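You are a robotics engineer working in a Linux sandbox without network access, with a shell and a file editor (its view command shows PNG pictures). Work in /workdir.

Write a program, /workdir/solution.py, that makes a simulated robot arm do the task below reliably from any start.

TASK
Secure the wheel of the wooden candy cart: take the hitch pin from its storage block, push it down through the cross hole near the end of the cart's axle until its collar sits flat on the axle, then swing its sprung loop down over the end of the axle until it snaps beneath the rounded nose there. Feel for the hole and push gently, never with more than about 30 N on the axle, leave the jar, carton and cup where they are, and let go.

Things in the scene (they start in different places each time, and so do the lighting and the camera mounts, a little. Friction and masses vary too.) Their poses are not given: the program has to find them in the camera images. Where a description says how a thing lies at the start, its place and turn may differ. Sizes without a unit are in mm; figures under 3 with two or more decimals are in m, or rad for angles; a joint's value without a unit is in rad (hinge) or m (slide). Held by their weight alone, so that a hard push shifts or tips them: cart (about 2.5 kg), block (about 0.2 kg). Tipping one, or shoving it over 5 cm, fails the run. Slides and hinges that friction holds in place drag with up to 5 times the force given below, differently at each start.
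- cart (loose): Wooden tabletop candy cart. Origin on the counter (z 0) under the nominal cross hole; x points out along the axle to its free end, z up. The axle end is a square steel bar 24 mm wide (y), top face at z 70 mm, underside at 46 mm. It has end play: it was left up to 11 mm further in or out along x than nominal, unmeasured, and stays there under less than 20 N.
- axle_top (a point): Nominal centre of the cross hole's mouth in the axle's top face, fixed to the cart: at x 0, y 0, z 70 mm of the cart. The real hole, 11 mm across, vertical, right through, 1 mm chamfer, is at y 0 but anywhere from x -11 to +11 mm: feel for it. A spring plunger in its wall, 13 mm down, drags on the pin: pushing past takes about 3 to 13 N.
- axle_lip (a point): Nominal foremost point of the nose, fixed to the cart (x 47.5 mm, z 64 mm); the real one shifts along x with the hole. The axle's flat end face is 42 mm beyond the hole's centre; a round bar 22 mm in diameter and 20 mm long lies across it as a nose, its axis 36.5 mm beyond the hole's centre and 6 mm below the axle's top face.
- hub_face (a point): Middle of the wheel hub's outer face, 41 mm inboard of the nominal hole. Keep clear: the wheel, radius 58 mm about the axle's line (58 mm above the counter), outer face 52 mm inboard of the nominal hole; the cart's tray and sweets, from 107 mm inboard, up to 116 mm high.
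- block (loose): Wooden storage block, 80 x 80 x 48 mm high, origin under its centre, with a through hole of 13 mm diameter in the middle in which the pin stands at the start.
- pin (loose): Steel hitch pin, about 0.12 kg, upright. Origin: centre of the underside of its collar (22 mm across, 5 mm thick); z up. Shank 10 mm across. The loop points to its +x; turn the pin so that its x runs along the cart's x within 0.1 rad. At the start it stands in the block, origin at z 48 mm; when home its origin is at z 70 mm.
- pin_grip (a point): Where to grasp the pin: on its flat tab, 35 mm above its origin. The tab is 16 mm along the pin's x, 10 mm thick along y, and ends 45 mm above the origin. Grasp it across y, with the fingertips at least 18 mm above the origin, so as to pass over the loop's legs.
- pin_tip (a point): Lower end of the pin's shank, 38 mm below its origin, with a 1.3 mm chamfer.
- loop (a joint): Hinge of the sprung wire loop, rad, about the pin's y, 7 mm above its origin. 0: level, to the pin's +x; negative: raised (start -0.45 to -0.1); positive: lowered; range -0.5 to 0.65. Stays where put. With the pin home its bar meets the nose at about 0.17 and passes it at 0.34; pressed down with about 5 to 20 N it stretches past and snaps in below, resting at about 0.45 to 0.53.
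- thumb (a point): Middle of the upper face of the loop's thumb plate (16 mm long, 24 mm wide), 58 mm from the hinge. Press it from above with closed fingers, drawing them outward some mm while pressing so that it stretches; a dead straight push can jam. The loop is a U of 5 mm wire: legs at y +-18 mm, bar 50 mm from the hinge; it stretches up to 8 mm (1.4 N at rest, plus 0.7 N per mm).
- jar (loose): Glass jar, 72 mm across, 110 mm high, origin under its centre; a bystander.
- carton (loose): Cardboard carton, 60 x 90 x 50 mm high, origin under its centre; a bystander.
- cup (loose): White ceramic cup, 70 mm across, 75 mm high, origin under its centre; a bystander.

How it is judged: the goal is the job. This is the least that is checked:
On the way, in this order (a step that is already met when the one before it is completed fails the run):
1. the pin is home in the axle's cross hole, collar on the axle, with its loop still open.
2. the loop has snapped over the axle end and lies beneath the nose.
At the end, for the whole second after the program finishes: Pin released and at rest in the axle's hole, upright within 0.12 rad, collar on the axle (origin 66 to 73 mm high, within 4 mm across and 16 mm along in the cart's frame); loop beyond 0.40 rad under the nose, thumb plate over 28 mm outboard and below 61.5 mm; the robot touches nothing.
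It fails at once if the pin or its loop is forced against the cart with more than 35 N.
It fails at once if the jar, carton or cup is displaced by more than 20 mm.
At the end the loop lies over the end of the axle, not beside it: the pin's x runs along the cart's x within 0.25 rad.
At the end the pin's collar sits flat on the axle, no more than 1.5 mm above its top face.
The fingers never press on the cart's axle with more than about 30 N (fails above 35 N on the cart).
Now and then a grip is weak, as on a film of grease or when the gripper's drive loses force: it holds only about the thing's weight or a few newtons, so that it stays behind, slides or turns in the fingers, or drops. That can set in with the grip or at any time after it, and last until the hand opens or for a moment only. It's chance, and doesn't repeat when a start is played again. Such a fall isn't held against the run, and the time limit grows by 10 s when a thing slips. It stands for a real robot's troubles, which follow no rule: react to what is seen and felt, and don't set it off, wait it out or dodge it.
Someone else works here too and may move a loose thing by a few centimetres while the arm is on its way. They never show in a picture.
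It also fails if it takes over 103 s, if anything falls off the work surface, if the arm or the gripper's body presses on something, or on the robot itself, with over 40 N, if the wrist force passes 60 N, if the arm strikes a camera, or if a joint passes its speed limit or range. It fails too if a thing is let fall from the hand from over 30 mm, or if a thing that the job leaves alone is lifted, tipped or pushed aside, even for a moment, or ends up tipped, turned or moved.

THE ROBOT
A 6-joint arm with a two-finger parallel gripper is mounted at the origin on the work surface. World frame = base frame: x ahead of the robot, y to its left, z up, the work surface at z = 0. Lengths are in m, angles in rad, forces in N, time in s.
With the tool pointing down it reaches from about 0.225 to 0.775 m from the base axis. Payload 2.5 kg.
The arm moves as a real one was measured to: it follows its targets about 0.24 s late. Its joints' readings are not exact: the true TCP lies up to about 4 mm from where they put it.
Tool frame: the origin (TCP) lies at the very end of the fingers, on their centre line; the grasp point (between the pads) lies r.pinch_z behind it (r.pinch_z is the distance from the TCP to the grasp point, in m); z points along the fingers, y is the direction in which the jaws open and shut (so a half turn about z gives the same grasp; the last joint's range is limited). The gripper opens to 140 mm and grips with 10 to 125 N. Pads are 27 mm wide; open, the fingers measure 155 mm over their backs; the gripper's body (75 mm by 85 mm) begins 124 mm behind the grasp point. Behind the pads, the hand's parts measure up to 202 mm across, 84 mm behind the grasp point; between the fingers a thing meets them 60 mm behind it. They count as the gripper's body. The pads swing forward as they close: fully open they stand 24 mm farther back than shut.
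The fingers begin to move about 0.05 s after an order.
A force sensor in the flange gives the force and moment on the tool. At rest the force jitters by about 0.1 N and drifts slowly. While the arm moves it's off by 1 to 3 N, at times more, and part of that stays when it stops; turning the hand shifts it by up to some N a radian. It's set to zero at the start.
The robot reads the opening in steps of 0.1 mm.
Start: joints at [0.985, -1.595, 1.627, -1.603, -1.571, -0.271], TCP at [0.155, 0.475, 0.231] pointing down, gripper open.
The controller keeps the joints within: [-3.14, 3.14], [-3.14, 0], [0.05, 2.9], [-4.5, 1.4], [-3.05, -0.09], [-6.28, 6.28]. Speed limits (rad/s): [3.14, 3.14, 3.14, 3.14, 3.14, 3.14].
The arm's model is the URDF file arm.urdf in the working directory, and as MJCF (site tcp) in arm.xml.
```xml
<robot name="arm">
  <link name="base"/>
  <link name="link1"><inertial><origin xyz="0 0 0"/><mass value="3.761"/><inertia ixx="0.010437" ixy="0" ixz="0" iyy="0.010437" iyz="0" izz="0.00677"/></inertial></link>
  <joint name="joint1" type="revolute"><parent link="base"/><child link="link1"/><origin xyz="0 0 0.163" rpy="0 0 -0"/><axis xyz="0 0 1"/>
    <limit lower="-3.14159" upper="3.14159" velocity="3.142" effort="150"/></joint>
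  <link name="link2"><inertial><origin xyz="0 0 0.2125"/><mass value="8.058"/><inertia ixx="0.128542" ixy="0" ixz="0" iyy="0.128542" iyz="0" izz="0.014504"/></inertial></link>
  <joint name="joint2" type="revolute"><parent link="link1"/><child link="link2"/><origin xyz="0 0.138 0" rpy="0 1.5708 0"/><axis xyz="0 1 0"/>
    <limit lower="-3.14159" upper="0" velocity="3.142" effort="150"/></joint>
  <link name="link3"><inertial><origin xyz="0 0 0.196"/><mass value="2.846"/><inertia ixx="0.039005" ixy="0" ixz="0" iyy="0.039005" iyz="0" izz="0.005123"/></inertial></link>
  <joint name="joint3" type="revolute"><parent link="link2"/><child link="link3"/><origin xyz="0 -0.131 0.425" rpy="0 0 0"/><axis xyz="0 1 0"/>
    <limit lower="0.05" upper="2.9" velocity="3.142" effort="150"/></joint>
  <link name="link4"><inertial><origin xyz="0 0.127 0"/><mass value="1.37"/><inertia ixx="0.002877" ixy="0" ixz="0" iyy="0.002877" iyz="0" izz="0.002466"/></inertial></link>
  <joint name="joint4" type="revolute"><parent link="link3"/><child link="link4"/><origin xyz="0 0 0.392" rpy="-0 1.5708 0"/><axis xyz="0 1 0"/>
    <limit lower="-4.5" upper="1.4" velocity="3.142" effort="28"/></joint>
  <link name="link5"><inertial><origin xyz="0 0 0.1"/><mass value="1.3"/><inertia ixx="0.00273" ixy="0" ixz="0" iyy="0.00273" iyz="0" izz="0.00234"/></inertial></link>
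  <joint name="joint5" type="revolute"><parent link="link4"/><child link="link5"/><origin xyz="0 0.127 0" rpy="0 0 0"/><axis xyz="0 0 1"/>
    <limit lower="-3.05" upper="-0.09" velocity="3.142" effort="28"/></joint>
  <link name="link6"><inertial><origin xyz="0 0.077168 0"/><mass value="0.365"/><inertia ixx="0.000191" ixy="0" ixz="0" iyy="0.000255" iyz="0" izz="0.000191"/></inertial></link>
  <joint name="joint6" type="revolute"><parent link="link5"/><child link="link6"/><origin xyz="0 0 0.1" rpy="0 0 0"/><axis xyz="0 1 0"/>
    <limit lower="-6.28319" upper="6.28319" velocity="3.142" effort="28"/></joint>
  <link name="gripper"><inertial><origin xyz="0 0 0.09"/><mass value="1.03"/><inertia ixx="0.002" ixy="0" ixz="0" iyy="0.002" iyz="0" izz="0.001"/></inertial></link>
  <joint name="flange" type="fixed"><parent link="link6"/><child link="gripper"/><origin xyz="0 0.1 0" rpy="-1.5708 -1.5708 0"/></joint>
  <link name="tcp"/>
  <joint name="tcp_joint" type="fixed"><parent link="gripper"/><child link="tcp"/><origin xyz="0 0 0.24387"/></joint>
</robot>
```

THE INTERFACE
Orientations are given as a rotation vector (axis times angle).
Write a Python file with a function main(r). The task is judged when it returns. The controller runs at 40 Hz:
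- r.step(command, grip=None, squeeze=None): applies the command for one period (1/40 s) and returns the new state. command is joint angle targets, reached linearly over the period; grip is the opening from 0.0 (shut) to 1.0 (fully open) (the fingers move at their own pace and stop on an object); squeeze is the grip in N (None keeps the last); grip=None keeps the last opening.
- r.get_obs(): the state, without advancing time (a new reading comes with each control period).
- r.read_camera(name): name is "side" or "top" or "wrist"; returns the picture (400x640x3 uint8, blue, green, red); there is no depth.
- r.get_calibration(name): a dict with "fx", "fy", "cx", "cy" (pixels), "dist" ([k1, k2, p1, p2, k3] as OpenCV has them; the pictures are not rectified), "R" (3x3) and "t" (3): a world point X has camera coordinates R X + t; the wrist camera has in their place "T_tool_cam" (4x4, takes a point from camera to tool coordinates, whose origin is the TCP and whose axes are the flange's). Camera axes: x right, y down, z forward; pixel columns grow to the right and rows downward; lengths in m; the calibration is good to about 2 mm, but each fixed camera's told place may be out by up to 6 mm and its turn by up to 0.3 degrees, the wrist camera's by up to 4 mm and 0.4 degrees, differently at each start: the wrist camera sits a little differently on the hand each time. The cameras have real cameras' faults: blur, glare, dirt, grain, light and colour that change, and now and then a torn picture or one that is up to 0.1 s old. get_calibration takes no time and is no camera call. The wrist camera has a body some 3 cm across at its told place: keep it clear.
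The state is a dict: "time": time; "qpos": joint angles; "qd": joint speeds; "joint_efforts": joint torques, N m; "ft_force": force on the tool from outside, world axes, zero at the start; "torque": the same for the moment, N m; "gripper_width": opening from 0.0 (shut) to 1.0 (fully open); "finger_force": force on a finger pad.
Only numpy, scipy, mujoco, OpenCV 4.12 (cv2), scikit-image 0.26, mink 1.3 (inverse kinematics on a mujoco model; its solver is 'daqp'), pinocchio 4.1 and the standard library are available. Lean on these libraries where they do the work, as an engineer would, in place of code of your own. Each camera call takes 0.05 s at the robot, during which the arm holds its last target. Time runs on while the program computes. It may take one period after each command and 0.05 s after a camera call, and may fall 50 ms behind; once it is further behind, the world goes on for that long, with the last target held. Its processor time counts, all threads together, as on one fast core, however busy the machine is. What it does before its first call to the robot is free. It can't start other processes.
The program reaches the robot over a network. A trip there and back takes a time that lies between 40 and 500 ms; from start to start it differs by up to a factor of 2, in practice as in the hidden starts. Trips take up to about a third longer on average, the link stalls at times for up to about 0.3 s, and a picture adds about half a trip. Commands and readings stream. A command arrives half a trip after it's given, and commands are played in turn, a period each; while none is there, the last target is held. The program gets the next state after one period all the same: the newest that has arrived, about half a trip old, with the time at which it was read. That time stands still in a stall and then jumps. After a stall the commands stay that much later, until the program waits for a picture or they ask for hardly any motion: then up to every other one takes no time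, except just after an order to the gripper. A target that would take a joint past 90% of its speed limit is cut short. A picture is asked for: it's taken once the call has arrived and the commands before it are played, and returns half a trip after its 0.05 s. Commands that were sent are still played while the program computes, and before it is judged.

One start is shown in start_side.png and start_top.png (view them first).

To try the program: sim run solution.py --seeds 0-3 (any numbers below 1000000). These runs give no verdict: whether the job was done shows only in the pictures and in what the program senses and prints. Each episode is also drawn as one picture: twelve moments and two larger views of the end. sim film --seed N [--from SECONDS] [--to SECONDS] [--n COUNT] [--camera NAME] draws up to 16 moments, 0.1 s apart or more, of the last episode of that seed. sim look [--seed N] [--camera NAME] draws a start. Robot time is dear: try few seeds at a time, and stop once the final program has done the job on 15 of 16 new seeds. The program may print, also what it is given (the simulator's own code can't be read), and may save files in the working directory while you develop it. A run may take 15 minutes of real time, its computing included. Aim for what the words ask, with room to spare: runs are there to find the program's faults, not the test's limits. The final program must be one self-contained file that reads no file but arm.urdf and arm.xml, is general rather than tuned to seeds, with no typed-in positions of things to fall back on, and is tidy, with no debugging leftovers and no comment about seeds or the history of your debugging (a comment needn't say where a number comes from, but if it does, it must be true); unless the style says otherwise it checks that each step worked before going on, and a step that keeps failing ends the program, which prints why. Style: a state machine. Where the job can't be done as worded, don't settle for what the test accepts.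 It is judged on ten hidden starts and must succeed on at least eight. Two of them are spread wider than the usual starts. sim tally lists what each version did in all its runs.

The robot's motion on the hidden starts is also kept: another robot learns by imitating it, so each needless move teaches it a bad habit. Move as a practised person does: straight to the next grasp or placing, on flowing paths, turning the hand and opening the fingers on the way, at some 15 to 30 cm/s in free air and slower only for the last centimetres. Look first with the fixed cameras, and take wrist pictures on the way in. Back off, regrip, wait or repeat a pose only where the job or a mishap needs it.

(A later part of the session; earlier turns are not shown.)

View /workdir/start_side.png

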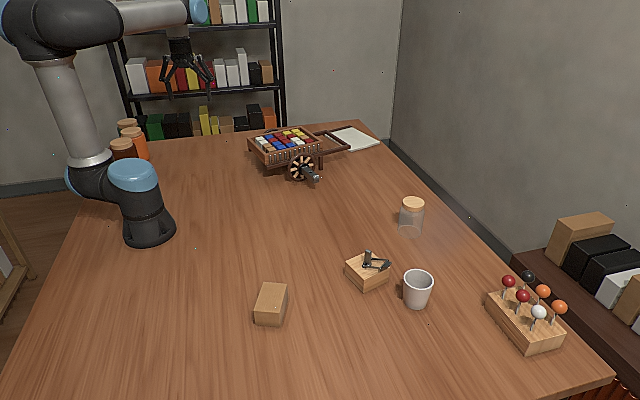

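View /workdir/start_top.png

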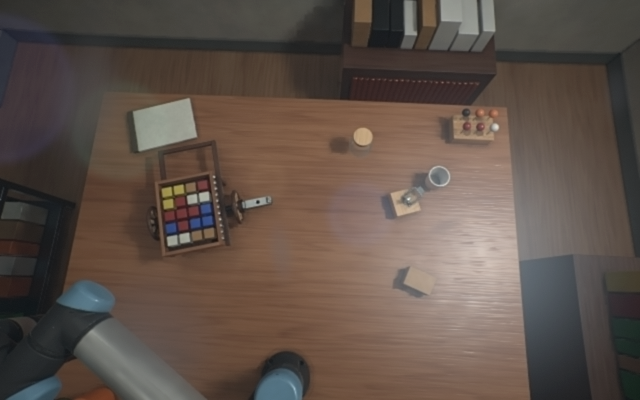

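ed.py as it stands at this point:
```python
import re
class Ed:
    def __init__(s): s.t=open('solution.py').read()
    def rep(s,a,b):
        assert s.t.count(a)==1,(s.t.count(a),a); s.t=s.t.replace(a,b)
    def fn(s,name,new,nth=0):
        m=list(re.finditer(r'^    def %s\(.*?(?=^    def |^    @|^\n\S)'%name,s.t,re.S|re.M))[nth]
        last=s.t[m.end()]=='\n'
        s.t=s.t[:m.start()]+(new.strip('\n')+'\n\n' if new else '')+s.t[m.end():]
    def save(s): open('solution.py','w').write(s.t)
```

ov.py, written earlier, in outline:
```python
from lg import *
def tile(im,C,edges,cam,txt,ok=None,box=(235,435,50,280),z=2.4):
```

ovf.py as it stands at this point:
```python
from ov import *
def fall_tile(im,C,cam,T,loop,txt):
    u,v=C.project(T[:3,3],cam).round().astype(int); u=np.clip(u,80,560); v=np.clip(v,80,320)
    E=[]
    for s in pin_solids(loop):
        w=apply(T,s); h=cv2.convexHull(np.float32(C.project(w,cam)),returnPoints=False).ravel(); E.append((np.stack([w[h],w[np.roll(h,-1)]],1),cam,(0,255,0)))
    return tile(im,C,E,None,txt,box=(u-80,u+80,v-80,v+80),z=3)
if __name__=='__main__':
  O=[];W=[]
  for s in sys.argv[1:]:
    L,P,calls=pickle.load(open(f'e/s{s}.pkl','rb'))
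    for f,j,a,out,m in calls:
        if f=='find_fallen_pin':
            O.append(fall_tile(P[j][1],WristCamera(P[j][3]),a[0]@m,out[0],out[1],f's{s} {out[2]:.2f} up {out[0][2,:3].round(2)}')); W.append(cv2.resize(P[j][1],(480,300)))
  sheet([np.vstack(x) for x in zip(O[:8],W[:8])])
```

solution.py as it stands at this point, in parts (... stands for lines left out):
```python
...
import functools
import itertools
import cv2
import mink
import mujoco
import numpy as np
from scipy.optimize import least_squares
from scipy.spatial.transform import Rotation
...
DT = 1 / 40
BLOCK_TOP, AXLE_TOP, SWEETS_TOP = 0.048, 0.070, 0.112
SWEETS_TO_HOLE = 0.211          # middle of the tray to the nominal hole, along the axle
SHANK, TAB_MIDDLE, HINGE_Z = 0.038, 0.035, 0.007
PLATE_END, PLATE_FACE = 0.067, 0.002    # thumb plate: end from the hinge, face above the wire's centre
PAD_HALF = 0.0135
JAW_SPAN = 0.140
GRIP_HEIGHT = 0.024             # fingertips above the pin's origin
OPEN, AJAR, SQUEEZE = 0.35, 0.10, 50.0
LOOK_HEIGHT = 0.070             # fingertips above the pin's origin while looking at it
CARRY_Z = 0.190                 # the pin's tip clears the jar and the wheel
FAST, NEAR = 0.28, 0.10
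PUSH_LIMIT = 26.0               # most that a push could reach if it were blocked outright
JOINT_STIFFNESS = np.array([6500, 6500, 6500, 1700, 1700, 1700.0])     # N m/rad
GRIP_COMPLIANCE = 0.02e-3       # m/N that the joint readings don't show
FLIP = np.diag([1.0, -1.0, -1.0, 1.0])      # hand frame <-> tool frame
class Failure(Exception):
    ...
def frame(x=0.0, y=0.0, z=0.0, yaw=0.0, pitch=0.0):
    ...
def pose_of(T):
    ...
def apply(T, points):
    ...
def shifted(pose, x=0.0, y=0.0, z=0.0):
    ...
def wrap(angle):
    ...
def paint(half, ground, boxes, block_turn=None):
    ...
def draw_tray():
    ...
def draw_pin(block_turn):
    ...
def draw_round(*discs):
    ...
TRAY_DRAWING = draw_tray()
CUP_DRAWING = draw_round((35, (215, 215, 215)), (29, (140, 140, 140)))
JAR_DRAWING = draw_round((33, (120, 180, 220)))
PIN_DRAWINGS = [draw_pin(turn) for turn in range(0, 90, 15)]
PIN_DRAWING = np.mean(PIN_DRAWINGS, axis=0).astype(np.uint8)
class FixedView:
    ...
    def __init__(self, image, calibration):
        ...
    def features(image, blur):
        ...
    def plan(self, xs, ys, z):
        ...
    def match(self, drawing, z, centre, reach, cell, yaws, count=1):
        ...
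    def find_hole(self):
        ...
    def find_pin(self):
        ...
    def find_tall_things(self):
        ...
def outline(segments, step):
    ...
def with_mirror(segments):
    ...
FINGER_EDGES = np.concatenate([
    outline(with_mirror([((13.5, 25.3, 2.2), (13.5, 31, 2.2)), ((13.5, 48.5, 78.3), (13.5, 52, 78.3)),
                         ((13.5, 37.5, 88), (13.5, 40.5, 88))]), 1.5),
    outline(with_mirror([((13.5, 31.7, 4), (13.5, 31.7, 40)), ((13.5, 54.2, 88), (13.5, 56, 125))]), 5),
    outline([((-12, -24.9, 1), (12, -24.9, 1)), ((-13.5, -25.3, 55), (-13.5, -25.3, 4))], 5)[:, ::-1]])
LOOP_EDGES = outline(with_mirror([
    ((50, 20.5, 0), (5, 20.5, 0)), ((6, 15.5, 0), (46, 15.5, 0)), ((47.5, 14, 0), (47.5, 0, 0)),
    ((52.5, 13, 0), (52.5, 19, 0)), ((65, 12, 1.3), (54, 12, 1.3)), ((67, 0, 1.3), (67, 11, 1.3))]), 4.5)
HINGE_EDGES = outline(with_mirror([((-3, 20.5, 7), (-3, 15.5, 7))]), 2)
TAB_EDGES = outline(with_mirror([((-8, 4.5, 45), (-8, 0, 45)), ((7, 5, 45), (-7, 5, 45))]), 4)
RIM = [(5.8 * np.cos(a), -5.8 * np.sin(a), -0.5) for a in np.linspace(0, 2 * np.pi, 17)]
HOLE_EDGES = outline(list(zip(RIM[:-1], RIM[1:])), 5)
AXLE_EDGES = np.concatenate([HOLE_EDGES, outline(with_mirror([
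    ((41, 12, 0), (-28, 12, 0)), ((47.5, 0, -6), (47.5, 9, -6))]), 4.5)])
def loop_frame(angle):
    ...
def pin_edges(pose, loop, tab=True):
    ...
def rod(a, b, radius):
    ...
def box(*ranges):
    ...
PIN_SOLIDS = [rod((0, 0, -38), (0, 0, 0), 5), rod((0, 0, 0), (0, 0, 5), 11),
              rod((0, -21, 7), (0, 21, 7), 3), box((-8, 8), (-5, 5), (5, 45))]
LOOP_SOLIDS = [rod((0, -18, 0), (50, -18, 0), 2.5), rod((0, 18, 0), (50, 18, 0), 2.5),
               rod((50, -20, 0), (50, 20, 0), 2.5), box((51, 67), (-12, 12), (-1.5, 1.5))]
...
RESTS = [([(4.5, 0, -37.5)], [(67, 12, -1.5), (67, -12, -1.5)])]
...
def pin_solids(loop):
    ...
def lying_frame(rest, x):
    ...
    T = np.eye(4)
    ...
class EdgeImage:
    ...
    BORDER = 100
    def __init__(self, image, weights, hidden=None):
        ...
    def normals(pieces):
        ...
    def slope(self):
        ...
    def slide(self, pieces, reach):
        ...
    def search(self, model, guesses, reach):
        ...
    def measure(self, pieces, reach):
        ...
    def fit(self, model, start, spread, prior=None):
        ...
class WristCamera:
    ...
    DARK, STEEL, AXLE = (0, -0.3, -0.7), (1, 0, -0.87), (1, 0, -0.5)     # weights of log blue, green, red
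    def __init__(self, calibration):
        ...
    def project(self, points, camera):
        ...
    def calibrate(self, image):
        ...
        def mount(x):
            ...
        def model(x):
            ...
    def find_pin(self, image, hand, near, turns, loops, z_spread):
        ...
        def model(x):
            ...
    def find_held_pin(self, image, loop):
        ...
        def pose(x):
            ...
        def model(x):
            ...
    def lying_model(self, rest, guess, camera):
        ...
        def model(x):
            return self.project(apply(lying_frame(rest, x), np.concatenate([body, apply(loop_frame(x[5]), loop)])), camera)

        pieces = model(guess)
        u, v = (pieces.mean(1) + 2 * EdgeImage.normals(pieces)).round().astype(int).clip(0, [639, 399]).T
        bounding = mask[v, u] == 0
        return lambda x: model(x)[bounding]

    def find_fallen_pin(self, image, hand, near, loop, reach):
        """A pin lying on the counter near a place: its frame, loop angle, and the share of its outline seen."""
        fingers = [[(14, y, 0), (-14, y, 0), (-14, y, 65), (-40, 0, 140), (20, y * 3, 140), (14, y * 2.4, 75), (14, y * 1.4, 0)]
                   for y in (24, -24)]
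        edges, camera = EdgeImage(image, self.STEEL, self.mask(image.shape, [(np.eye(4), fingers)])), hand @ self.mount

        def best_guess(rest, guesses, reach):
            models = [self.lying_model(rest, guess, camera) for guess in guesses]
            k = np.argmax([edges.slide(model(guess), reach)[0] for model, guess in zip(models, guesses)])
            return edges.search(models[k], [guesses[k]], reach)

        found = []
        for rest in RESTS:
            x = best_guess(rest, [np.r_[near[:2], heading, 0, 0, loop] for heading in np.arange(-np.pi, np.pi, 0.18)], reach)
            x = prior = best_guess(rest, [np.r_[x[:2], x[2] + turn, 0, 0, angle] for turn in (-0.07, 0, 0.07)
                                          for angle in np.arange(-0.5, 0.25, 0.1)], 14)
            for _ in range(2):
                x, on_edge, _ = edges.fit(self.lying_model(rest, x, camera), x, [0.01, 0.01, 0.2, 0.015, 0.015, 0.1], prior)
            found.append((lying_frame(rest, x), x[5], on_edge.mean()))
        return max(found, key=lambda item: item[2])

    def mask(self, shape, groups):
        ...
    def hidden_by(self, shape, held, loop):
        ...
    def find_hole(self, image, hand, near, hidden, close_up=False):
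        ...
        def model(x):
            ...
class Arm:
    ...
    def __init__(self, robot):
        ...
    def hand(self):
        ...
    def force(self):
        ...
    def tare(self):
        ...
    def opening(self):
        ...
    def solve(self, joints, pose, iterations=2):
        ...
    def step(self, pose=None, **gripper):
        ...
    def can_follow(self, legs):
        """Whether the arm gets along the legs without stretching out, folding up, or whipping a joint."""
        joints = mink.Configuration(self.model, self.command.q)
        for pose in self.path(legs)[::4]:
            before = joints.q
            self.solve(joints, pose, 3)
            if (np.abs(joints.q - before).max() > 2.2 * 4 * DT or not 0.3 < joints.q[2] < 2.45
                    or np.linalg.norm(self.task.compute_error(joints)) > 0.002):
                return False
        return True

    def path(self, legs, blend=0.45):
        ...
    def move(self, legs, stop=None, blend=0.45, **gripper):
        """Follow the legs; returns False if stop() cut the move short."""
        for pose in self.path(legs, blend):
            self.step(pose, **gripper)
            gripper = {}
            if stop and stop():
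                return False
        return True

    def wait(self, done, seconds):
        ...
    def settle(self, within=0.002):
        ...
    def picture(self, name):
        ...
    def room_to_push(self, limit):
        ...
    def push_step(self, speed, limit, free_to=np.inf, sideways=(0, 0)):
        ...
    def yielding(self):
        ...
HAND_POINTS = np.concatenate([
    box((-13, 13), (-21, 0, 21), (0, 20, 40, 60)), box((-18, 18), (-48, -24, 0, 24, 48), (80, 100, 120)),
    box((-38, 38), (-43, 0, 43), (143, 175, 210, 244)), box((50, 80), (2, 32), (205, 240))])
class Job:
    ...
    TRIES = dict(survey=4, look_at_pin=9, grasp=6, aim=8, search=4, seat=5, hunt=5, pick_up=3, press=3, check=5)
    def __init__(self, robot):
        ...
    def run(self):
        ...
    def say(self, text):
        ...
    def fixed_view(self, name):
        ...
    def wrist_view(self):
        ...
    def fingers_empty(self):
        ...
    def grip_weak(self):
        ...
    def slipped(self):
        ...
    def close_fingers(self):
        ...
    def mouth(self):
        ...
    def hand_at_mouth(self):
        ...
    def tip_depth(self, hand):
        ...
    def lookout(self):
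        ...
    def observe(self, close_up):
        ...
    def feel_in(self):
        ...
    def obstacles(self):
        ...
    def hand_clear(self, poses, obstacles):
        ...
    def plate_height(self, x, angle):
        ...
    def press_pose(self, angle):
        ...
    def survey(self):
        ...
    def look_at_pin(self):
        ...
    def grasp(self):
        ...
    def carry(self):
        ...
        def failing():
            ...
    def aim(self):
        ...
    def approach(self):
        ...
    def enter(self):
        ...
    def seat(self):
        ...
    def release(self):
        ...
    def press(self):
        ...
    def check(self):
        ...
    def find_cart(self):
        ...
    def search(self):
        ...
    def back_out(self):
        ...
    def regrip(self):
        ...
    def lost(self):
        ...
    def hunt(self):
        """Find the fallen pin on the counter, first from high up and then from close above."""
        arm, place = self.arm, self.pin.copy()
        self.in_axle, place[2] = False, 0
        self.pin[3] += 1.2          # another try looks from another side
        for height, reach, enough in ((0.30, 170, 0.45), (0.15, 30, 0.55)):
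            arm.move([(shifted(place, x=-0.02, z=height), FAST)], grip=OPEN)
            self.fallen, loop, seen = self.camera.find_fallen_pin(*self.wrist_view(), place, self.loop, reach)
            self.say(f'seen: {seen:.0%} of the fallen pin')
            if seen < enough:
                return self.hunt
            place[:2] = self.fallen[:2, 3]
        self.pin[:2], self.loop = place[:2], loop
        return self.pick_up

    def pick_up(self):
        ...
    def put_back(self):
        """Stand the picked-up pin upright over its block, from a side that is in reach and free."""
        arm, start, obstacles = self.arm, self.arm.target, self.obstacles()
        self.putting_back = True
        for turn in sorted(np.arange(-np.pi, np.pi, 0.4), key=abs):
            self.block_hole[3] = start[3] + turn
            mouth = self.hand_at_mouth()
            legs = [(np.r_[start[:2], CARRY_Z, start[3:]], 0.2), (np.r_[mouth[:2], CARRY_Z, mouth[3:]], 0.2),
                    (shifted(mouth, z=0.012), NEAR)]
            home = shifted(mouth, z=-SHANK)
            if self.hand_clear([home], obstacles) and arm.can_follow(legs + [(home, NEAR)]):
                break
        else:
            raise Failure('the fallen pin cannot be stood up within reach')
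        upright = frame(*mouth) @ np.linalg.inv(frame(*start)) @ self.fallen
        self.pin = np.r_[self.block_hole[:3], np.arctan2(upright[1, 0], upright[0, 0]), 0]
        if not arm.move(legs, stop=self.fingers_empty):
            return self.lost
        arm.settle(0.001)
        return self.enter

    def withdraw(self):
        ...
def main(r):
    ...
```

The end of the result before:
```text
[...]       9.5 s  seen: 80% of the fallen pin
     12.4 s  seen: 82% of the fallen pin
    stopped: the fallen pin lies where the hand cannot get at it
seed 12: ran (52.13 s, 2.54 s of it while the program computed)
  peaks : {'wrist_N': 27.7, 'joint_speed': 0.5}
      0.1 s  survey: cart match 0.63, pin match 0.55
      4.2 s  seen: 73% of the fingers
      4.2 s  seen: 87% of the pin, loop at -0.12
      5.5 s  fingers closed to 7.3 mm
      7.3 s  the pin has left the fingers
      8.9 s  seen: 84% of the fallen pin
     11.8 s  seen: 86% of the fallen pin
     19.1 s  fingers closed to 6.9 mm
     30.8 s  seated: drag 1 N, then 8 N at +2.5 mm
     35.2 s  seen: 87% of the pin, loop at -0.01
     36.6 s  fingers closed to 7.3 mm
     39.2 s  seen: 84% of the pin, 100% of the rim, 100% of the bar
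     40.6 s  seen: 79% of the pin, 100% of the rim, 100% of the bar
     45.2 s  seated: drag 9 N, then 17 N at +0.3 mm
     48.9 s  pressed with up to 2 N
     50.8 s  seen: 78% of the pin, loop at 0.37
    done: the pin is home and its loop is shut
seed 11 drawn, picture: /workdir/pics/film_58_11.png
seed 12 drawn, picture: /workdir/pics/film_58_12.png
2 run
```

```bash
cd /workdir; cat > plan.py <<'E'
from ovf import *
np.set_printoptions(formatter=None,precision=3)
class Stop(Exception): pass
for s in sys.argv[1:]:
    L,P,calls=pickle.load(open(f'e/s{s}.pkl','rb'))
    c=[c for c in calls if c[0]=='find_fallen_pin'][-1]; o=dict(P[c[1]][2])
    class R:
        def get_obs(s): return o
        def get_calibration(s,n): return P[-1][3]
        def step(s,q,grip=None,**k):
            o['qpos']=q.copy()
            if grip==0: o['finger_force']=50;o['gripper_width']=.05
            return o
    J=Job(R()); J.overview=FixedView(P[0][1],P[0][3]); J.hole=J.overview.find_hole()[1]; J.block_hole=[c for c in calls if c[0]=='find_pin'][0][3][0]; J.block_hole[2]=.048
    J.fallen,J.loop=c[3][:2]; J.pin=J.block_hole.copy()
    print(s,'pin',J.fallen[:3,3],'axis',J.fallen[:3,2],'up',J.fallen[2,:3],'loop',J.loop,'block',J.block_hole[:2],'hole',J.hole[:2])
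    hc,cf=J.hand_clear,J.arm.can_follow
    def a(p,ob): r=hc(p,ob); print('  c(%.2f,%.2f)'%tuple(p[0][3:]),[i for i in range(len(ob)) if not hc(p,ob[i:i+1])],end=''); return r
    def b(l): r=cf(l); print(' follow',r,end=''); return r
    J.hand_clear,J.arm.can_follow=a,b
    try: J.pick_up(); J.put_back()
    except Failure as f: print('\n',f)
    print()
E
python plan.py 7 10 11;  python ov.py 12; cp m.png m0.png; python ovf.py 10 11
```

View /workdir/m.png

View /workdir/m0.png

```text
7 pin [ 0.459 -0.057  0.011] axis [-0.802 -0.596 -0.034] up [ 0.92  -0.391 -0.034] loop -0.3460482292865235 block [ 0.488 -0.182] hole [0.435 0.038]
  c(0.64,-0.75) [] follow False  c(0.64,-0.75) [] follow False  c(0.64,-0.85) [] follow False  c(0.64,-0.85) [] follow False  c(0.64,-0.65) [] follow False  c(0.64,-0.65) [] follow False  c(0.64,-0.95) [] follow False  c(0.64,-0.95) [] follow False  c(0.64,-0.55) [] follow False  c(0.64,-0.55) [] follow False  c(0.64,-1.05) [] follow False  c(0.64,-1.05) [] follow False  c(0.64,-0.45) [] follow True 12.8 s  fingers closed to 7.0 mm
  c(0.70,1.15) [] follow False  c(0.30,1.15) [] follow False  c(1.10,1.15) [] follow False  c(-0.10,1.15) [8]  c(1.50,1.15) [] follow False  c(-0.50,1.15) [] follow False  c(1.90,1.15) [] follow False  c(-0.90,1.15) [] follow False  c(2.30,1.15) [] follow False  c(-1.30,1.15) [] follow False  c(2.70,1.15) [] follow False  c(-1.70,1.15) [] follow False  c(3.10,1.15) [] follow False  c(-2.10,1.15) [] follow False  c(-2.79,1.15) [] follow False  c(-2.50,1.15) [] follow False
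 the fallen pin cannot be stood up within reach

10 pin [ 0.474 -0.042  0.011] axis [ 0.914 -0.404 -0.047] up [ 0.926 -0.374 -0.047] loop -0.14698995685474084 block [ 0.451 -0.165] hole [ 0.539 -0.038]
  c(2.73,-0.77) [0]  c(2.73,-0.77) [0]  c(2.73,-0.77) [0]  c(2.73,-0.87) [0]  c(2.73,-0.87) [0]  c(2.73,-0.87) [0]  c(2.73,-0.67) [0]  c(2.73,-0.67) [0]  c(2.73,-0.67) [0]  c(2.73,-0.97) [0]  c(2.73,-0.97) [0, 8]  c(2.73,-0.97) [0, 8]  c(2.73,-0.57) [0]  c(2.73,-0.57) [0]  c(2.73,-0.57) [0]  c(2.73,-1.07) [0, 8]  c(2.73,-1.07) [0, 8]  c(2.73,-1.07) [0, 8]  c(2.73,-0.47) [0]  c(2.73,-0.47) [0]  c(2.73,-0.47) [0]  c(2.73,-0.37) [0]  c(2.73,-0.37) [0]  c(2.73,-0.37) [0]  c(2.73,-0.27) [0, 1]  c(2.73,-0.27) [0]  c(2.73,-0.27) [0]  c(2.73,-0.17) [0]  c(2.73,-0.17) [0]  c(2.73,-0.17) [0]
 the fallen pin lies where the hand cannot get at it

11 pin [ 0.427 -0.151  0.023] axis [-0.896 -0.175 -0.408] up [ 0.041  0.912 -0.408] loop -0.1618403891240856 block [ 0.55  -0.264] hole [ 0.426 -0.027]
  c(0.19,-1.04) [] follow False  c(0.19,-1.04) [] follow False  c(0.19,-1.04) [] follow False  c(0.19,-0.94) [] follow False  c(0.19,-0.94) [] follow False  c(0.19,-0.94) [] follow False  c(0.19,-0.84) [] follow False  c(0.19,-0.84) [] follow False  c(0.19,-0.84) [] follow False  c(0.19,-0.74) [] follow False  c(0.19,-0.74) [] follow False  c(0.19,-0.74) [] follow False  c(0.19,-0.64) [] follow False  c(0.19,-0.64) [] follow False  c(0.19,-0.64) [] follow False  c(0.19,-0.54) [] follow False  c(0.19,-0.54) [] follow False  c(0.19,-0.54) [] follow False
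 the fallen pin lies where the hand cannot get at it

Traceback (most recent call last):
  File "/workdir/ov.py", line 22, in <module>
    if f=='find_held_pin': E.append((pin_edges(out[0],a[1],False),m,(0,0,255)))
                                                      ~^^^
IndexError: tuple index out of range
```

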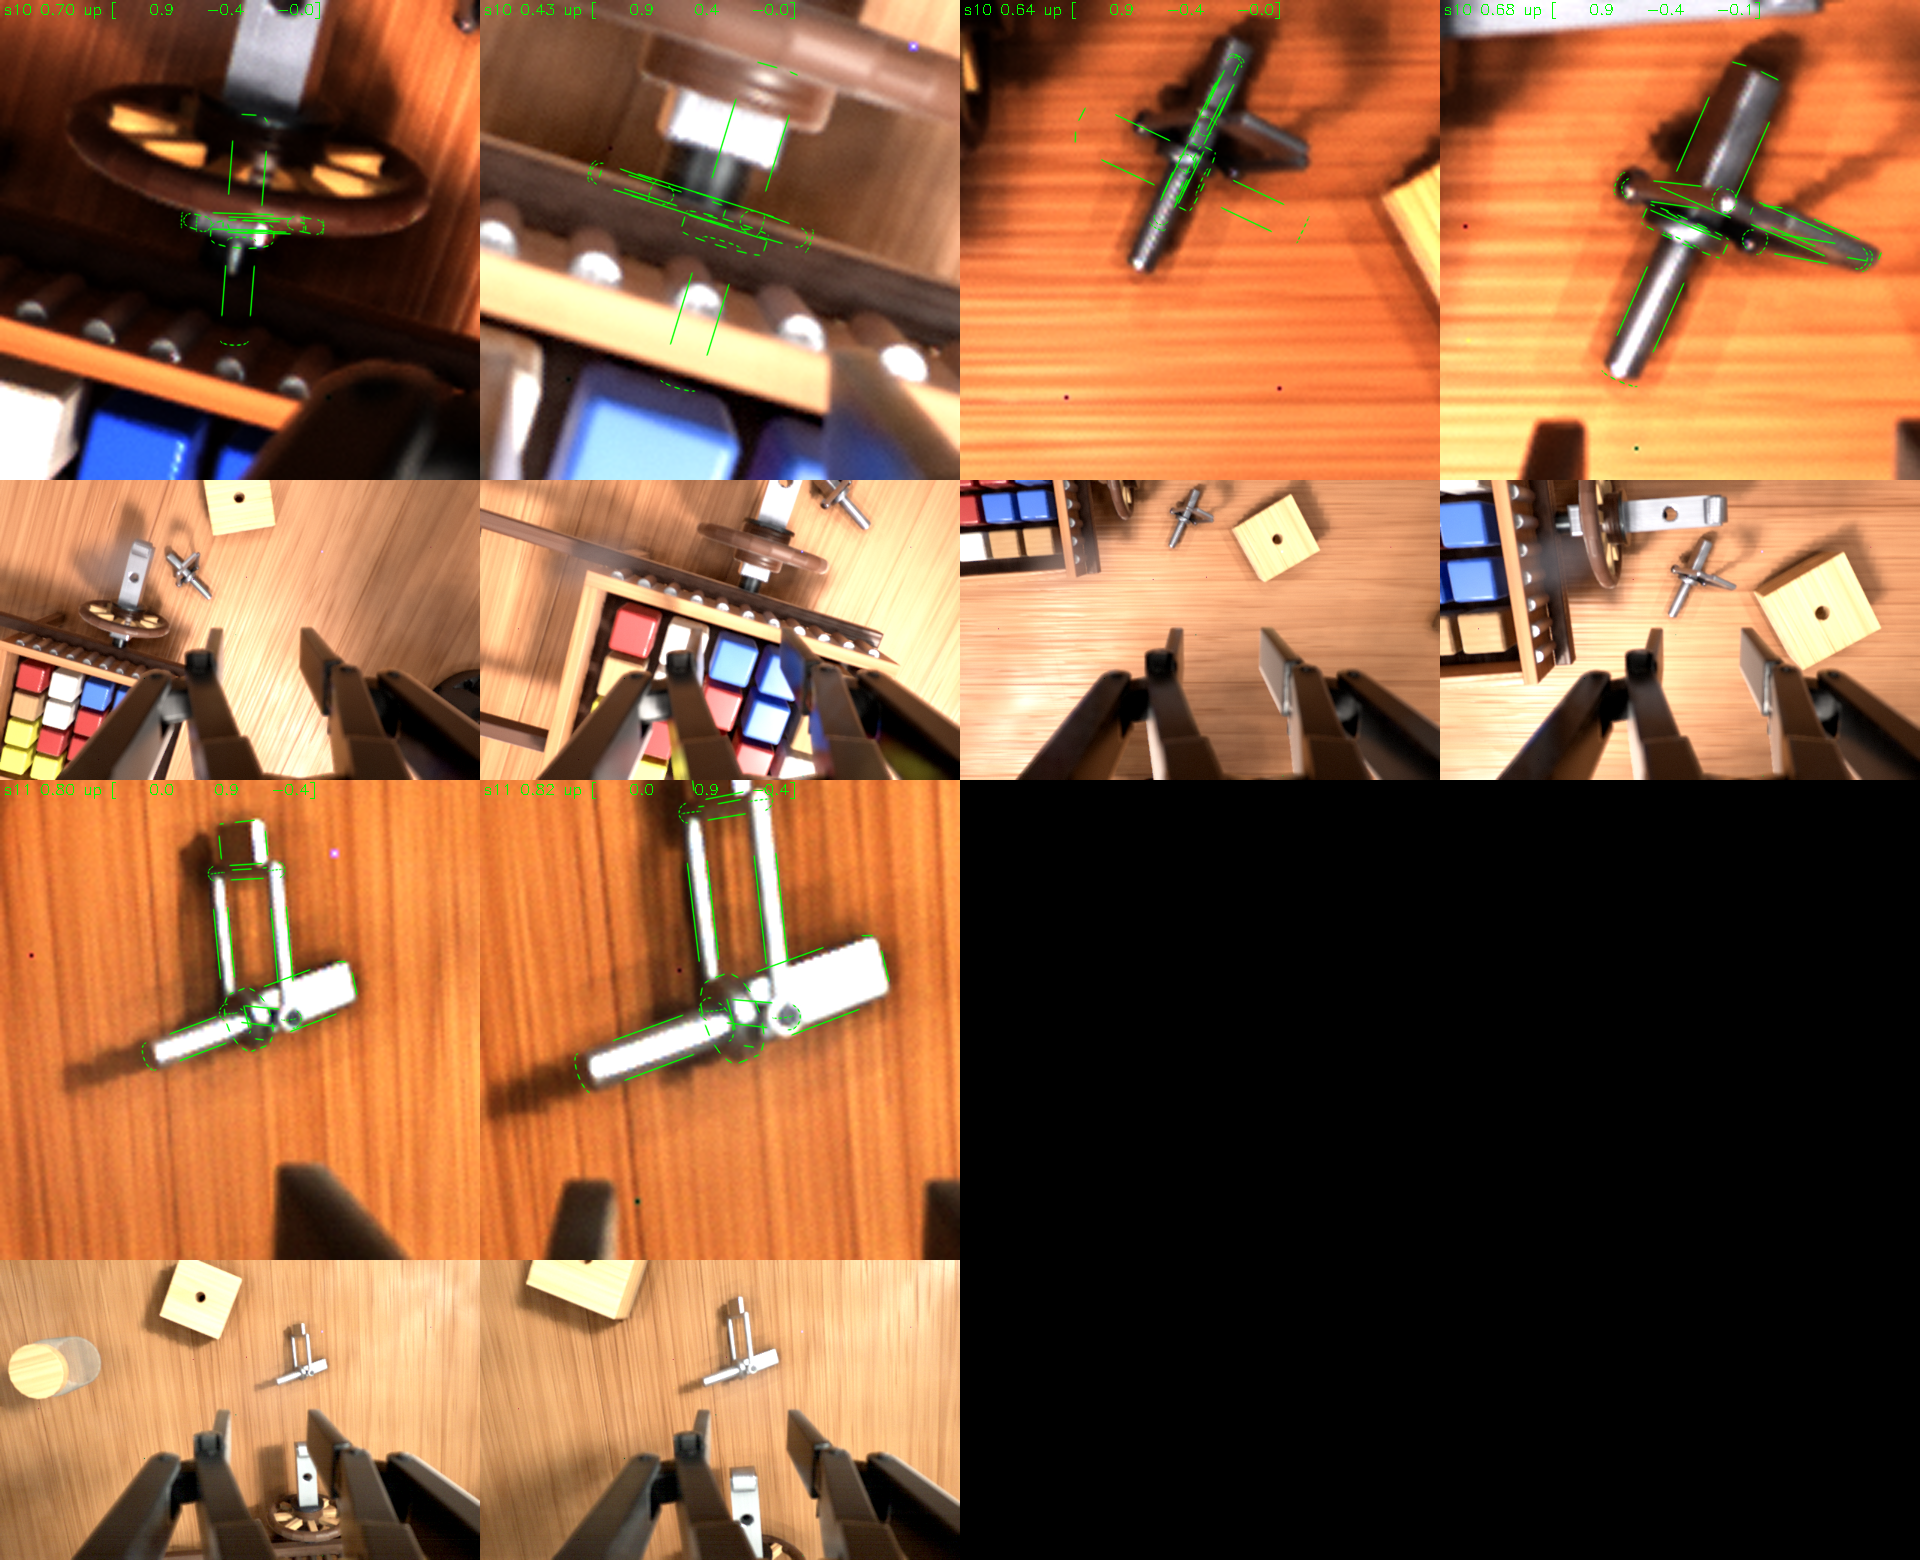

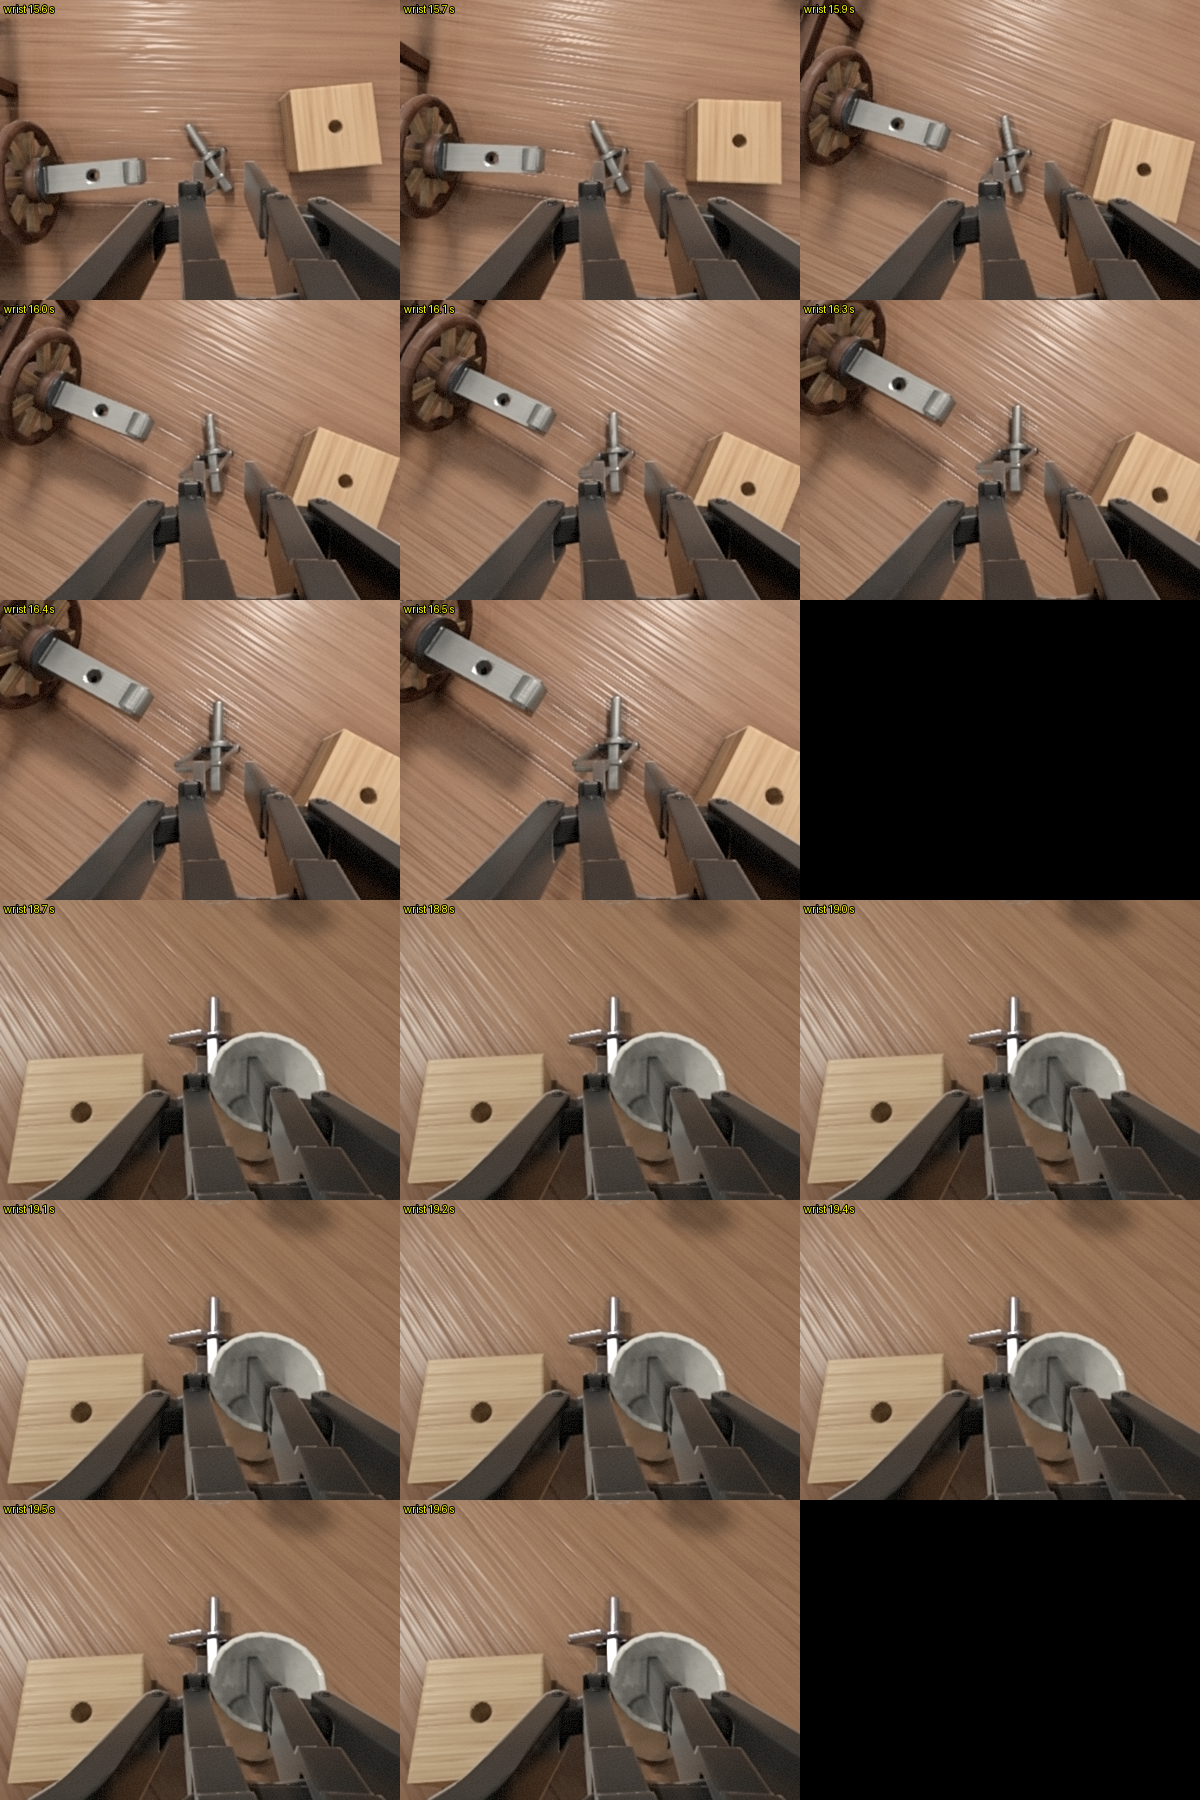

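```bash
cd /workdir; python - <<'E'
from ed import *
e=Ed()
e.rep('''            legs = [(np.r_[start[:2], CARRY_Z, start[3:]], 0.2), (np.r_[mouth[:2], CARRY_Z, mouth[3:]], 0.2),
                    (shifted(mouth, z=0.012), NEAR)]''','''            legs = [(np.r_[start[:2], CARRY_Z, start[3:]], 0.2), (np.r_[mouth[:2], CARRY_Z + 0.03, mouth[3], 0], 0.2),
                    (shifted(mouth, z=0.04), 0.15), (shifted(mouth, z=0.012), NEAR)]''')
e.rep("def find_fallen_pin(self, image, hand, near, loop, reach):","def find_fallen_pin(self, image, hand, near, loop, reach, hole):")
e.rep("""        edges, camera = EdgeImage(image, self.STEEL, self.mask(image.shape, [(np.eye(4), fingers)])), hand @ self.mount""",
"""        cart = [box((-330, -60), (-125, 125), (0, 45)) * 1000, box((-70, -45), (-60, 60), (-12, 45)) * 1000]
        hidden = self.mask(image.shape, [(np.eye(4), fingers), (np.linalg.inv(hand) @ frame(*hole), cart)])
        edges, camera = EdgeImage(image, self.STEEL, hidden), hand @ self.mount""")
e.rep("place, self.loop, reach)","place, self.loop, reach, self.hole)")
e.save()
E
sed -i 's/E.append((pin_edges(out\[0\],a\[1\],False),m/E.append((pin_edges(out[0],a[0],False),m/' ov.py
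python plan.py 7 | tail -3 | cut -c1-400; python - <<'E'
from ov import *
import glob
np.set_printoptions(formatter=None,precision=3,suppress=True)
O=[]
for f in sorted(glob.glob('e/s*.pkl')):
    L,P,calls=pickle.load(open(f,'rb')); n,j,a,o,m=calls[-1]
    if n!='find_pin' or len(a[2])!=1: continue
    C=WristCamera(P[j][3]); C.mount=m; im=P[j][1]; hand,near=a[:2]
    def E(x): return apply(frame(*x[:4],x[5]),np.concatenate([apply(loop_frame(x[4])@frame(x=x[6]),LOOP_EDGES),HINGE_EDGES,TAB_EDGES]))
    ed=EdgeImage(im,C.STEEL); x,ok,_=ed.fit(lambda x:C.project(E(x),hand@m),np.r_[o[0][:4],o[1],0,0],[.01,.01,.001,.2,.3,.03,.001],np.r_[o[0][:2],.07,o[0][3],o[1],0,0])
    print(f,round(o[1],2),round(o[2],2),x[4:],ok.mean().round(2),frame(yaw=-near[3])[:3,:3]@(o[0]-near)[:3]*1e3,round(wrap(o[0][3]-near[3]),3))
    O.append(tile(im,C,[(E(x),hand@m,(0,0,255))],None,f,box=(270,420,100,280),z=3))
sheet(O)
E
```

View /workdir/m.png

```text
  c(0.70,1.15) [] follow False  c(0.30,1.15) [] follow False  c(1.10,1.15) [] follow False  c(-0.10,1.15) [8]  c(1.50,1.15) [] follow False  c(-0.50,1.15) [] follow False  c(1.90,1.15) [] follow False  c(-0.90,1.15) [] follow False  c(2.30,1.15) [] follow False  c(-1.30,1.15) [] follow False  c(2.70,1.15) [] follow False  c(-1.70,1.15) [] follow False  c(3.10,1.15) [] follow False  c(-2.10,1.15) [
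 the fallen pin cannot be stood up within reach

e/s0.pkl 0.42 0.6 [0.468 0.001 0.001] 0.62 [-1.898  0.234 -0.611] -0.011
e/s1.pkl 0.42 0.74 [ 0.47  -0.001  0.001] 0.76 [-1.9   -0.228 -0.977] 0.0
e/s12.pkl 0.37 0.78 [0.372 0.    0.   ] 0.78 [-2.117  0.117  0.715] -0.005
e/s2.pkl 0.44 0.74 [0.489 0.001 0.001] 0.76 [-2.232 -0.204 -0.521] -0.001
e/s3.pkl 0.44 0.76 [0.447 0.    0.   ] 0.76 [-2.192 -0.036  0.806] 0.0
e/s4.pkl 0.45 0.79 [ 0.445 -0.    -0.   ] 0.79 [-1.232 -0.529  0.795] 0.03
e/s6.pkl 0.43 0.68 [ 0.427 -0.    -0.   ] 0.69 [-2.414 -0.229  0.589] 0.033
e/s8.pkl 0.46 0.69 [ 0.436 -0.    -0.   ] 0.69 [-0.734 -0.205  2.034] 0.006
```

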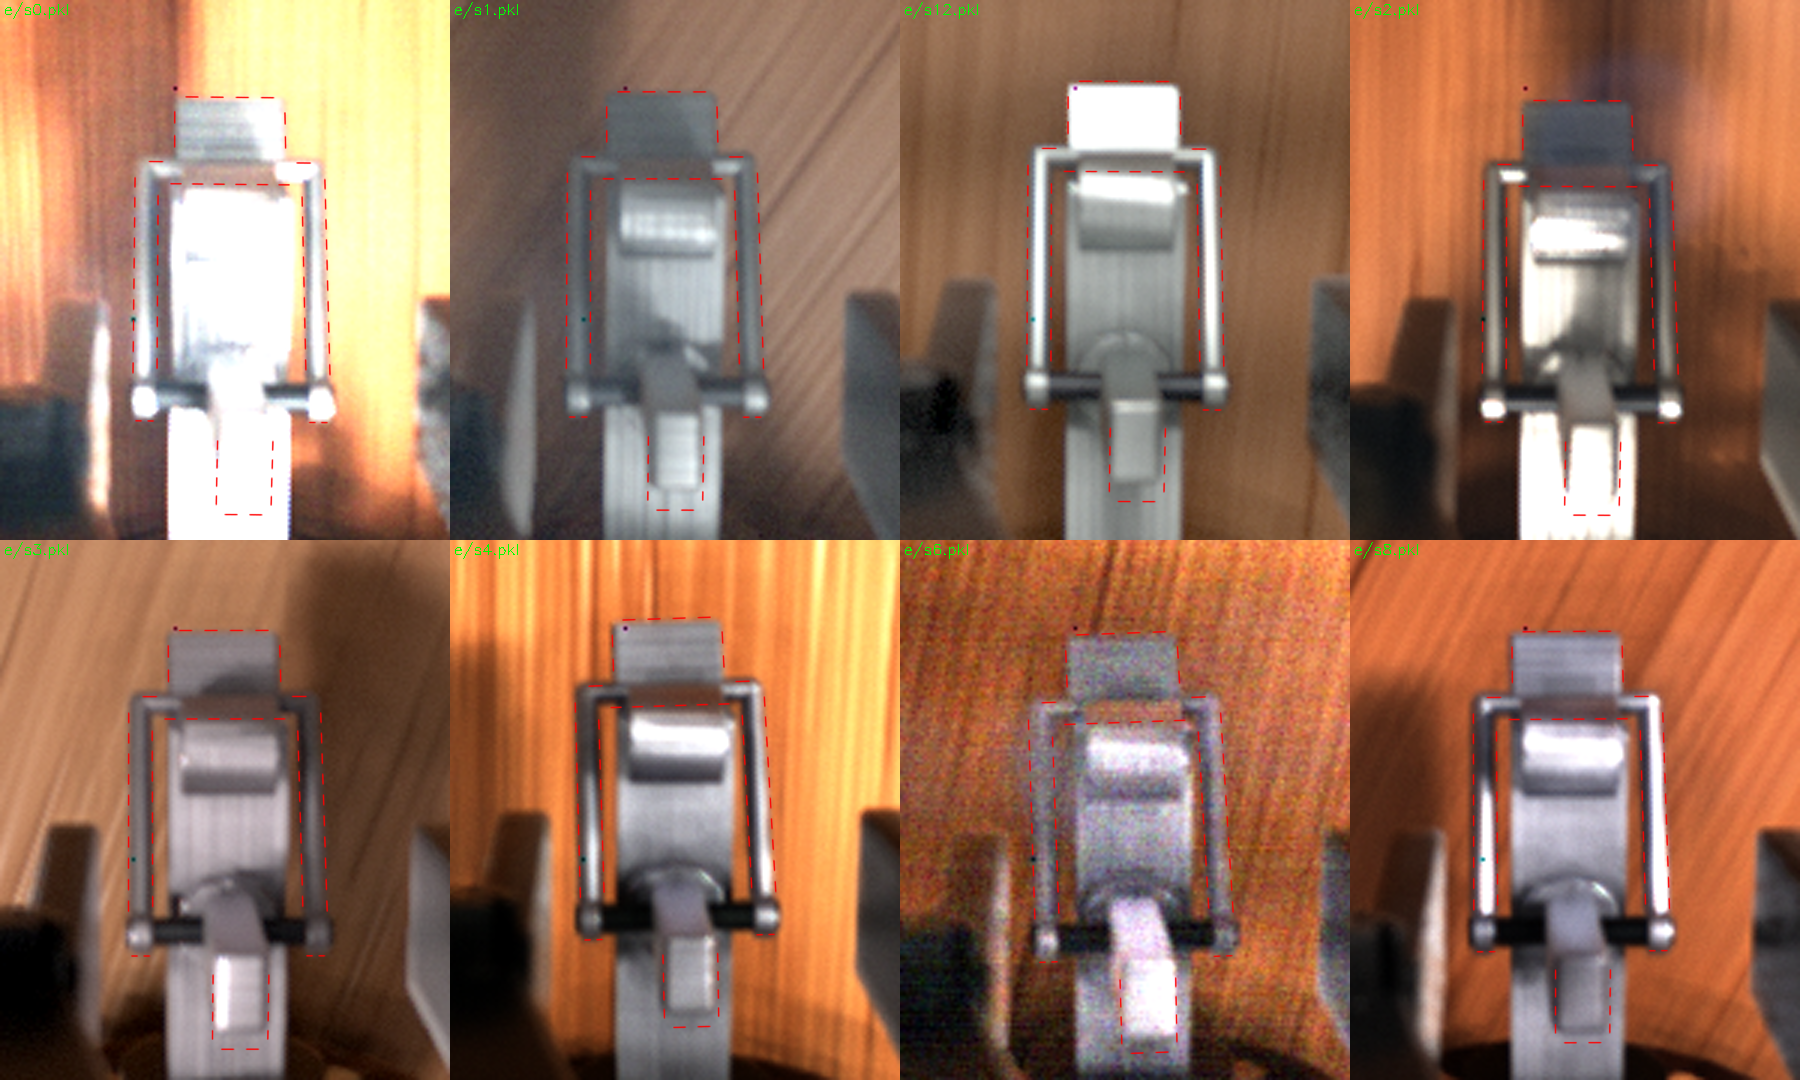

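```bash
cd /workdir; python - <<'E'
from ov import *
import glob
for f in sorted(glob.glob('e/s*.pkl')):
    L,P,calls=pickle.load(open(f,'rb')); n,j,a,o,m=calls[-1]
    if n!='find_pin' or len(a[2])!=1: continue
    C=WristCamera(P[j][3]); C.mount=m; im=P[j][1]; hand,near=a[:2]
    model=lambda x:C.project(apply(frame(*x[:2],near[2],x[2])@loop_frame(x[3]),LOOP_EDGES),hand@m)
    ed=EdgeImage(im,C.STEEL); r=[]
    for l in (0,.15,.3,.45,.6):
        x,ok,_=ed.fit(model,np.r_[near[:2],near[3],l],[.0001,.0001,.05,.2]); r.append((round(float(ok.mean()),2),round(float(x[3]),2)))
    print(f,r)
E
sed -i 's/^                return False$/                print("CF",np.abs(joints.q-before).max()\/.1,joints.q,np.linalg.norm(self.task.compute_error(joints)),pose); return False/' solution.py; python plan.py 7 | tail -18 | cut -c1-170; sed -i 's/print("CF".*pose); //' solution.py
```

```text
e/s0.pkl [(0.67, 0.5), (0.67, 0.5), (0.67, 0.51), (0.67, 0.51), (0.67, 0.51)]
e/s1.pkl [(0.89, 0.49), (0.89, 0.49), (0.89, 0.49), (0.89, 0.49), (0.89, 0.5)]
e/s12.pkl [(0.93, 0.47), (0.93, 0.48), (0.93, 0.48), (0.93, 0.48), (0.93, 0.48)]
e/s2.pkl [(0.91, 0.53), (0.91, 0.53), (0.91, 0.53), (0.91, 0.53), (0.91, 0.53)]
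e/s3.pkl [(0.91, 0.53), (0.91, 0.53), (0.91, 0.53), (0.91, 0.53), (0.91, 0.53)]
e/s4.pkl [(0.87, 0.51), (0.87, 0.51), (0.87, 0.51), (0.87, 0.51), (0.87, 0.51)]
e/s6.pkl [(0.72, 0.54), (0.72, 0.54), (0.72, 0.54), (0.72, 0.54), (0.72, 0.54)]
e/s8.pkl [(0.83, 0.49), (0.8, 0.49), (0.8, 0.49), (0.8, 0.49), (0.8, 0.5)]
  c(0.70,1.15) []CF 0.0005718477677740808 [-0.867 -1.705  2.46  -2.357 -1.117 -1.499] 1.4946834900704541e-16 [ 0.436 -0.074  0.01   0.639 -0.455]
 follow False  c(0.30,1.15) []CF 0.0005718477677740808 [-0.867 -1.705  2.46  -2.357 -1.117 -1.499] 1.4946834900704541e-16 [ 0.436 -0.074  0.01   0.639 -0.455]
 follow False  c(1.10,1.15) []CF 0.0005718477677740808 [-0.867 -1.705  2.46  -2.357 -1.117 -1.499] 1.4946834900704541e-16 [ 0.436 -0.074  0.01   0.639 -0.455]
 follow False  c(-0.10,1.15) [8]  c(1.50,1.15) []CF 0.0005718477677740808 [-0.867 -1.705  2.46  -2.357 -1.117 -1.499] 1.4946834900704541e-16 [ 0.436 -0.074  0.01   0.639 
 follow False  c(-0.50,1.15) []CF 0.0005718477677740808 [-0.867 -1.705  2.46  -2.357 -1.117 -1.499] 1.4946834900704541e-16 [ 0.436 -0.074  0.01   0.639 -0.455]
 follow False  c(1.90,1.15) []CF 0.0005718477677740808 [-0.867 -1.705  2.46  -2.357 -1.117 -1.499] 1.4946834900704541e-16 [ 0.436 -0.074  0.01   0.639 -0.455]
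 follow False  c(-0.90,1.15) []CF 0.0005718477677740808 [-0.867 -1.705  2.46  -2.357 -1.117 -1.499] 1.4946834900704541e-16 [ 0.436 -0.074  0.01   0.639 -0.455]
 follow False  c(2.30,1.15) []CF 0.0005718477677740808 [-0.867 -1.705  2.46  -2.357 -1.117 -1.499] 1.4946834900704541e-16 [ 0.436 -0.074  0.01   0.639 -0.455]
 follow False  c(-1.30,1.15) []CF 0.0005718477677740808 [-0.867 -1.705  2.46  -2.357 -1.117 -1.499] 1.4946834900704541e-16 [ 0.436 -0.074  0.01   0.639 -0.455]
 follow False  c(2.70,1.15) []CF 0.0005718477677740808 [-0.867 -1.705  2.46  -2.357 -1.117 -1.499] 1.4946834900704541e-16 [ 0.436 -0.074  0.01   0.639 -0.455]
 follow False  c(-1.70,1.15) []CF 0.0005718477677740808 [-0.867 -1.705  2.46  -2.357 -1.117 -1.499] 1.4946834900704541e-16 [ 0.436 -0.074  0.01   0.639 -0.455]
 follow False  c(3.10,1.15) []CF 0.0005718477677740808 [-0.867 -1.705  2.46  -2.357 -1.117 -1.499] 1.4946834900704541e-16 [ 0.436 -0.074  0.01   0.639 -0.455]
 follow False  c(-2.10,1.15) []CF 0.0005718477677740808 [-0.867 -1.705  2.46  -2.357 -1.117 -1.499] 1.4946834900704541e-16 [ 0.436 -0.074  0.01   0.639 -0.455]
 follow False  c(-2.79,1.15) []CF 0.0005718477677740808 [-0.867 -1.705  2.46  -2.357 -1.117 -1.499] 1.4946834900704541e-16 [ 0.436 -0.074  0.01   0.639 -0.455]
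 follow False  c(-2.50,1.15) []CF 0.0005718477677740808 [-0.867 -1.705  2.46  -2.357 -1.117 -1.499] 1.4946834900704541e-16 [ 0.436 -0.074  0.01   0.639 -0.455]
 follow False
 the fallen pin cannot be stood up within reach
```

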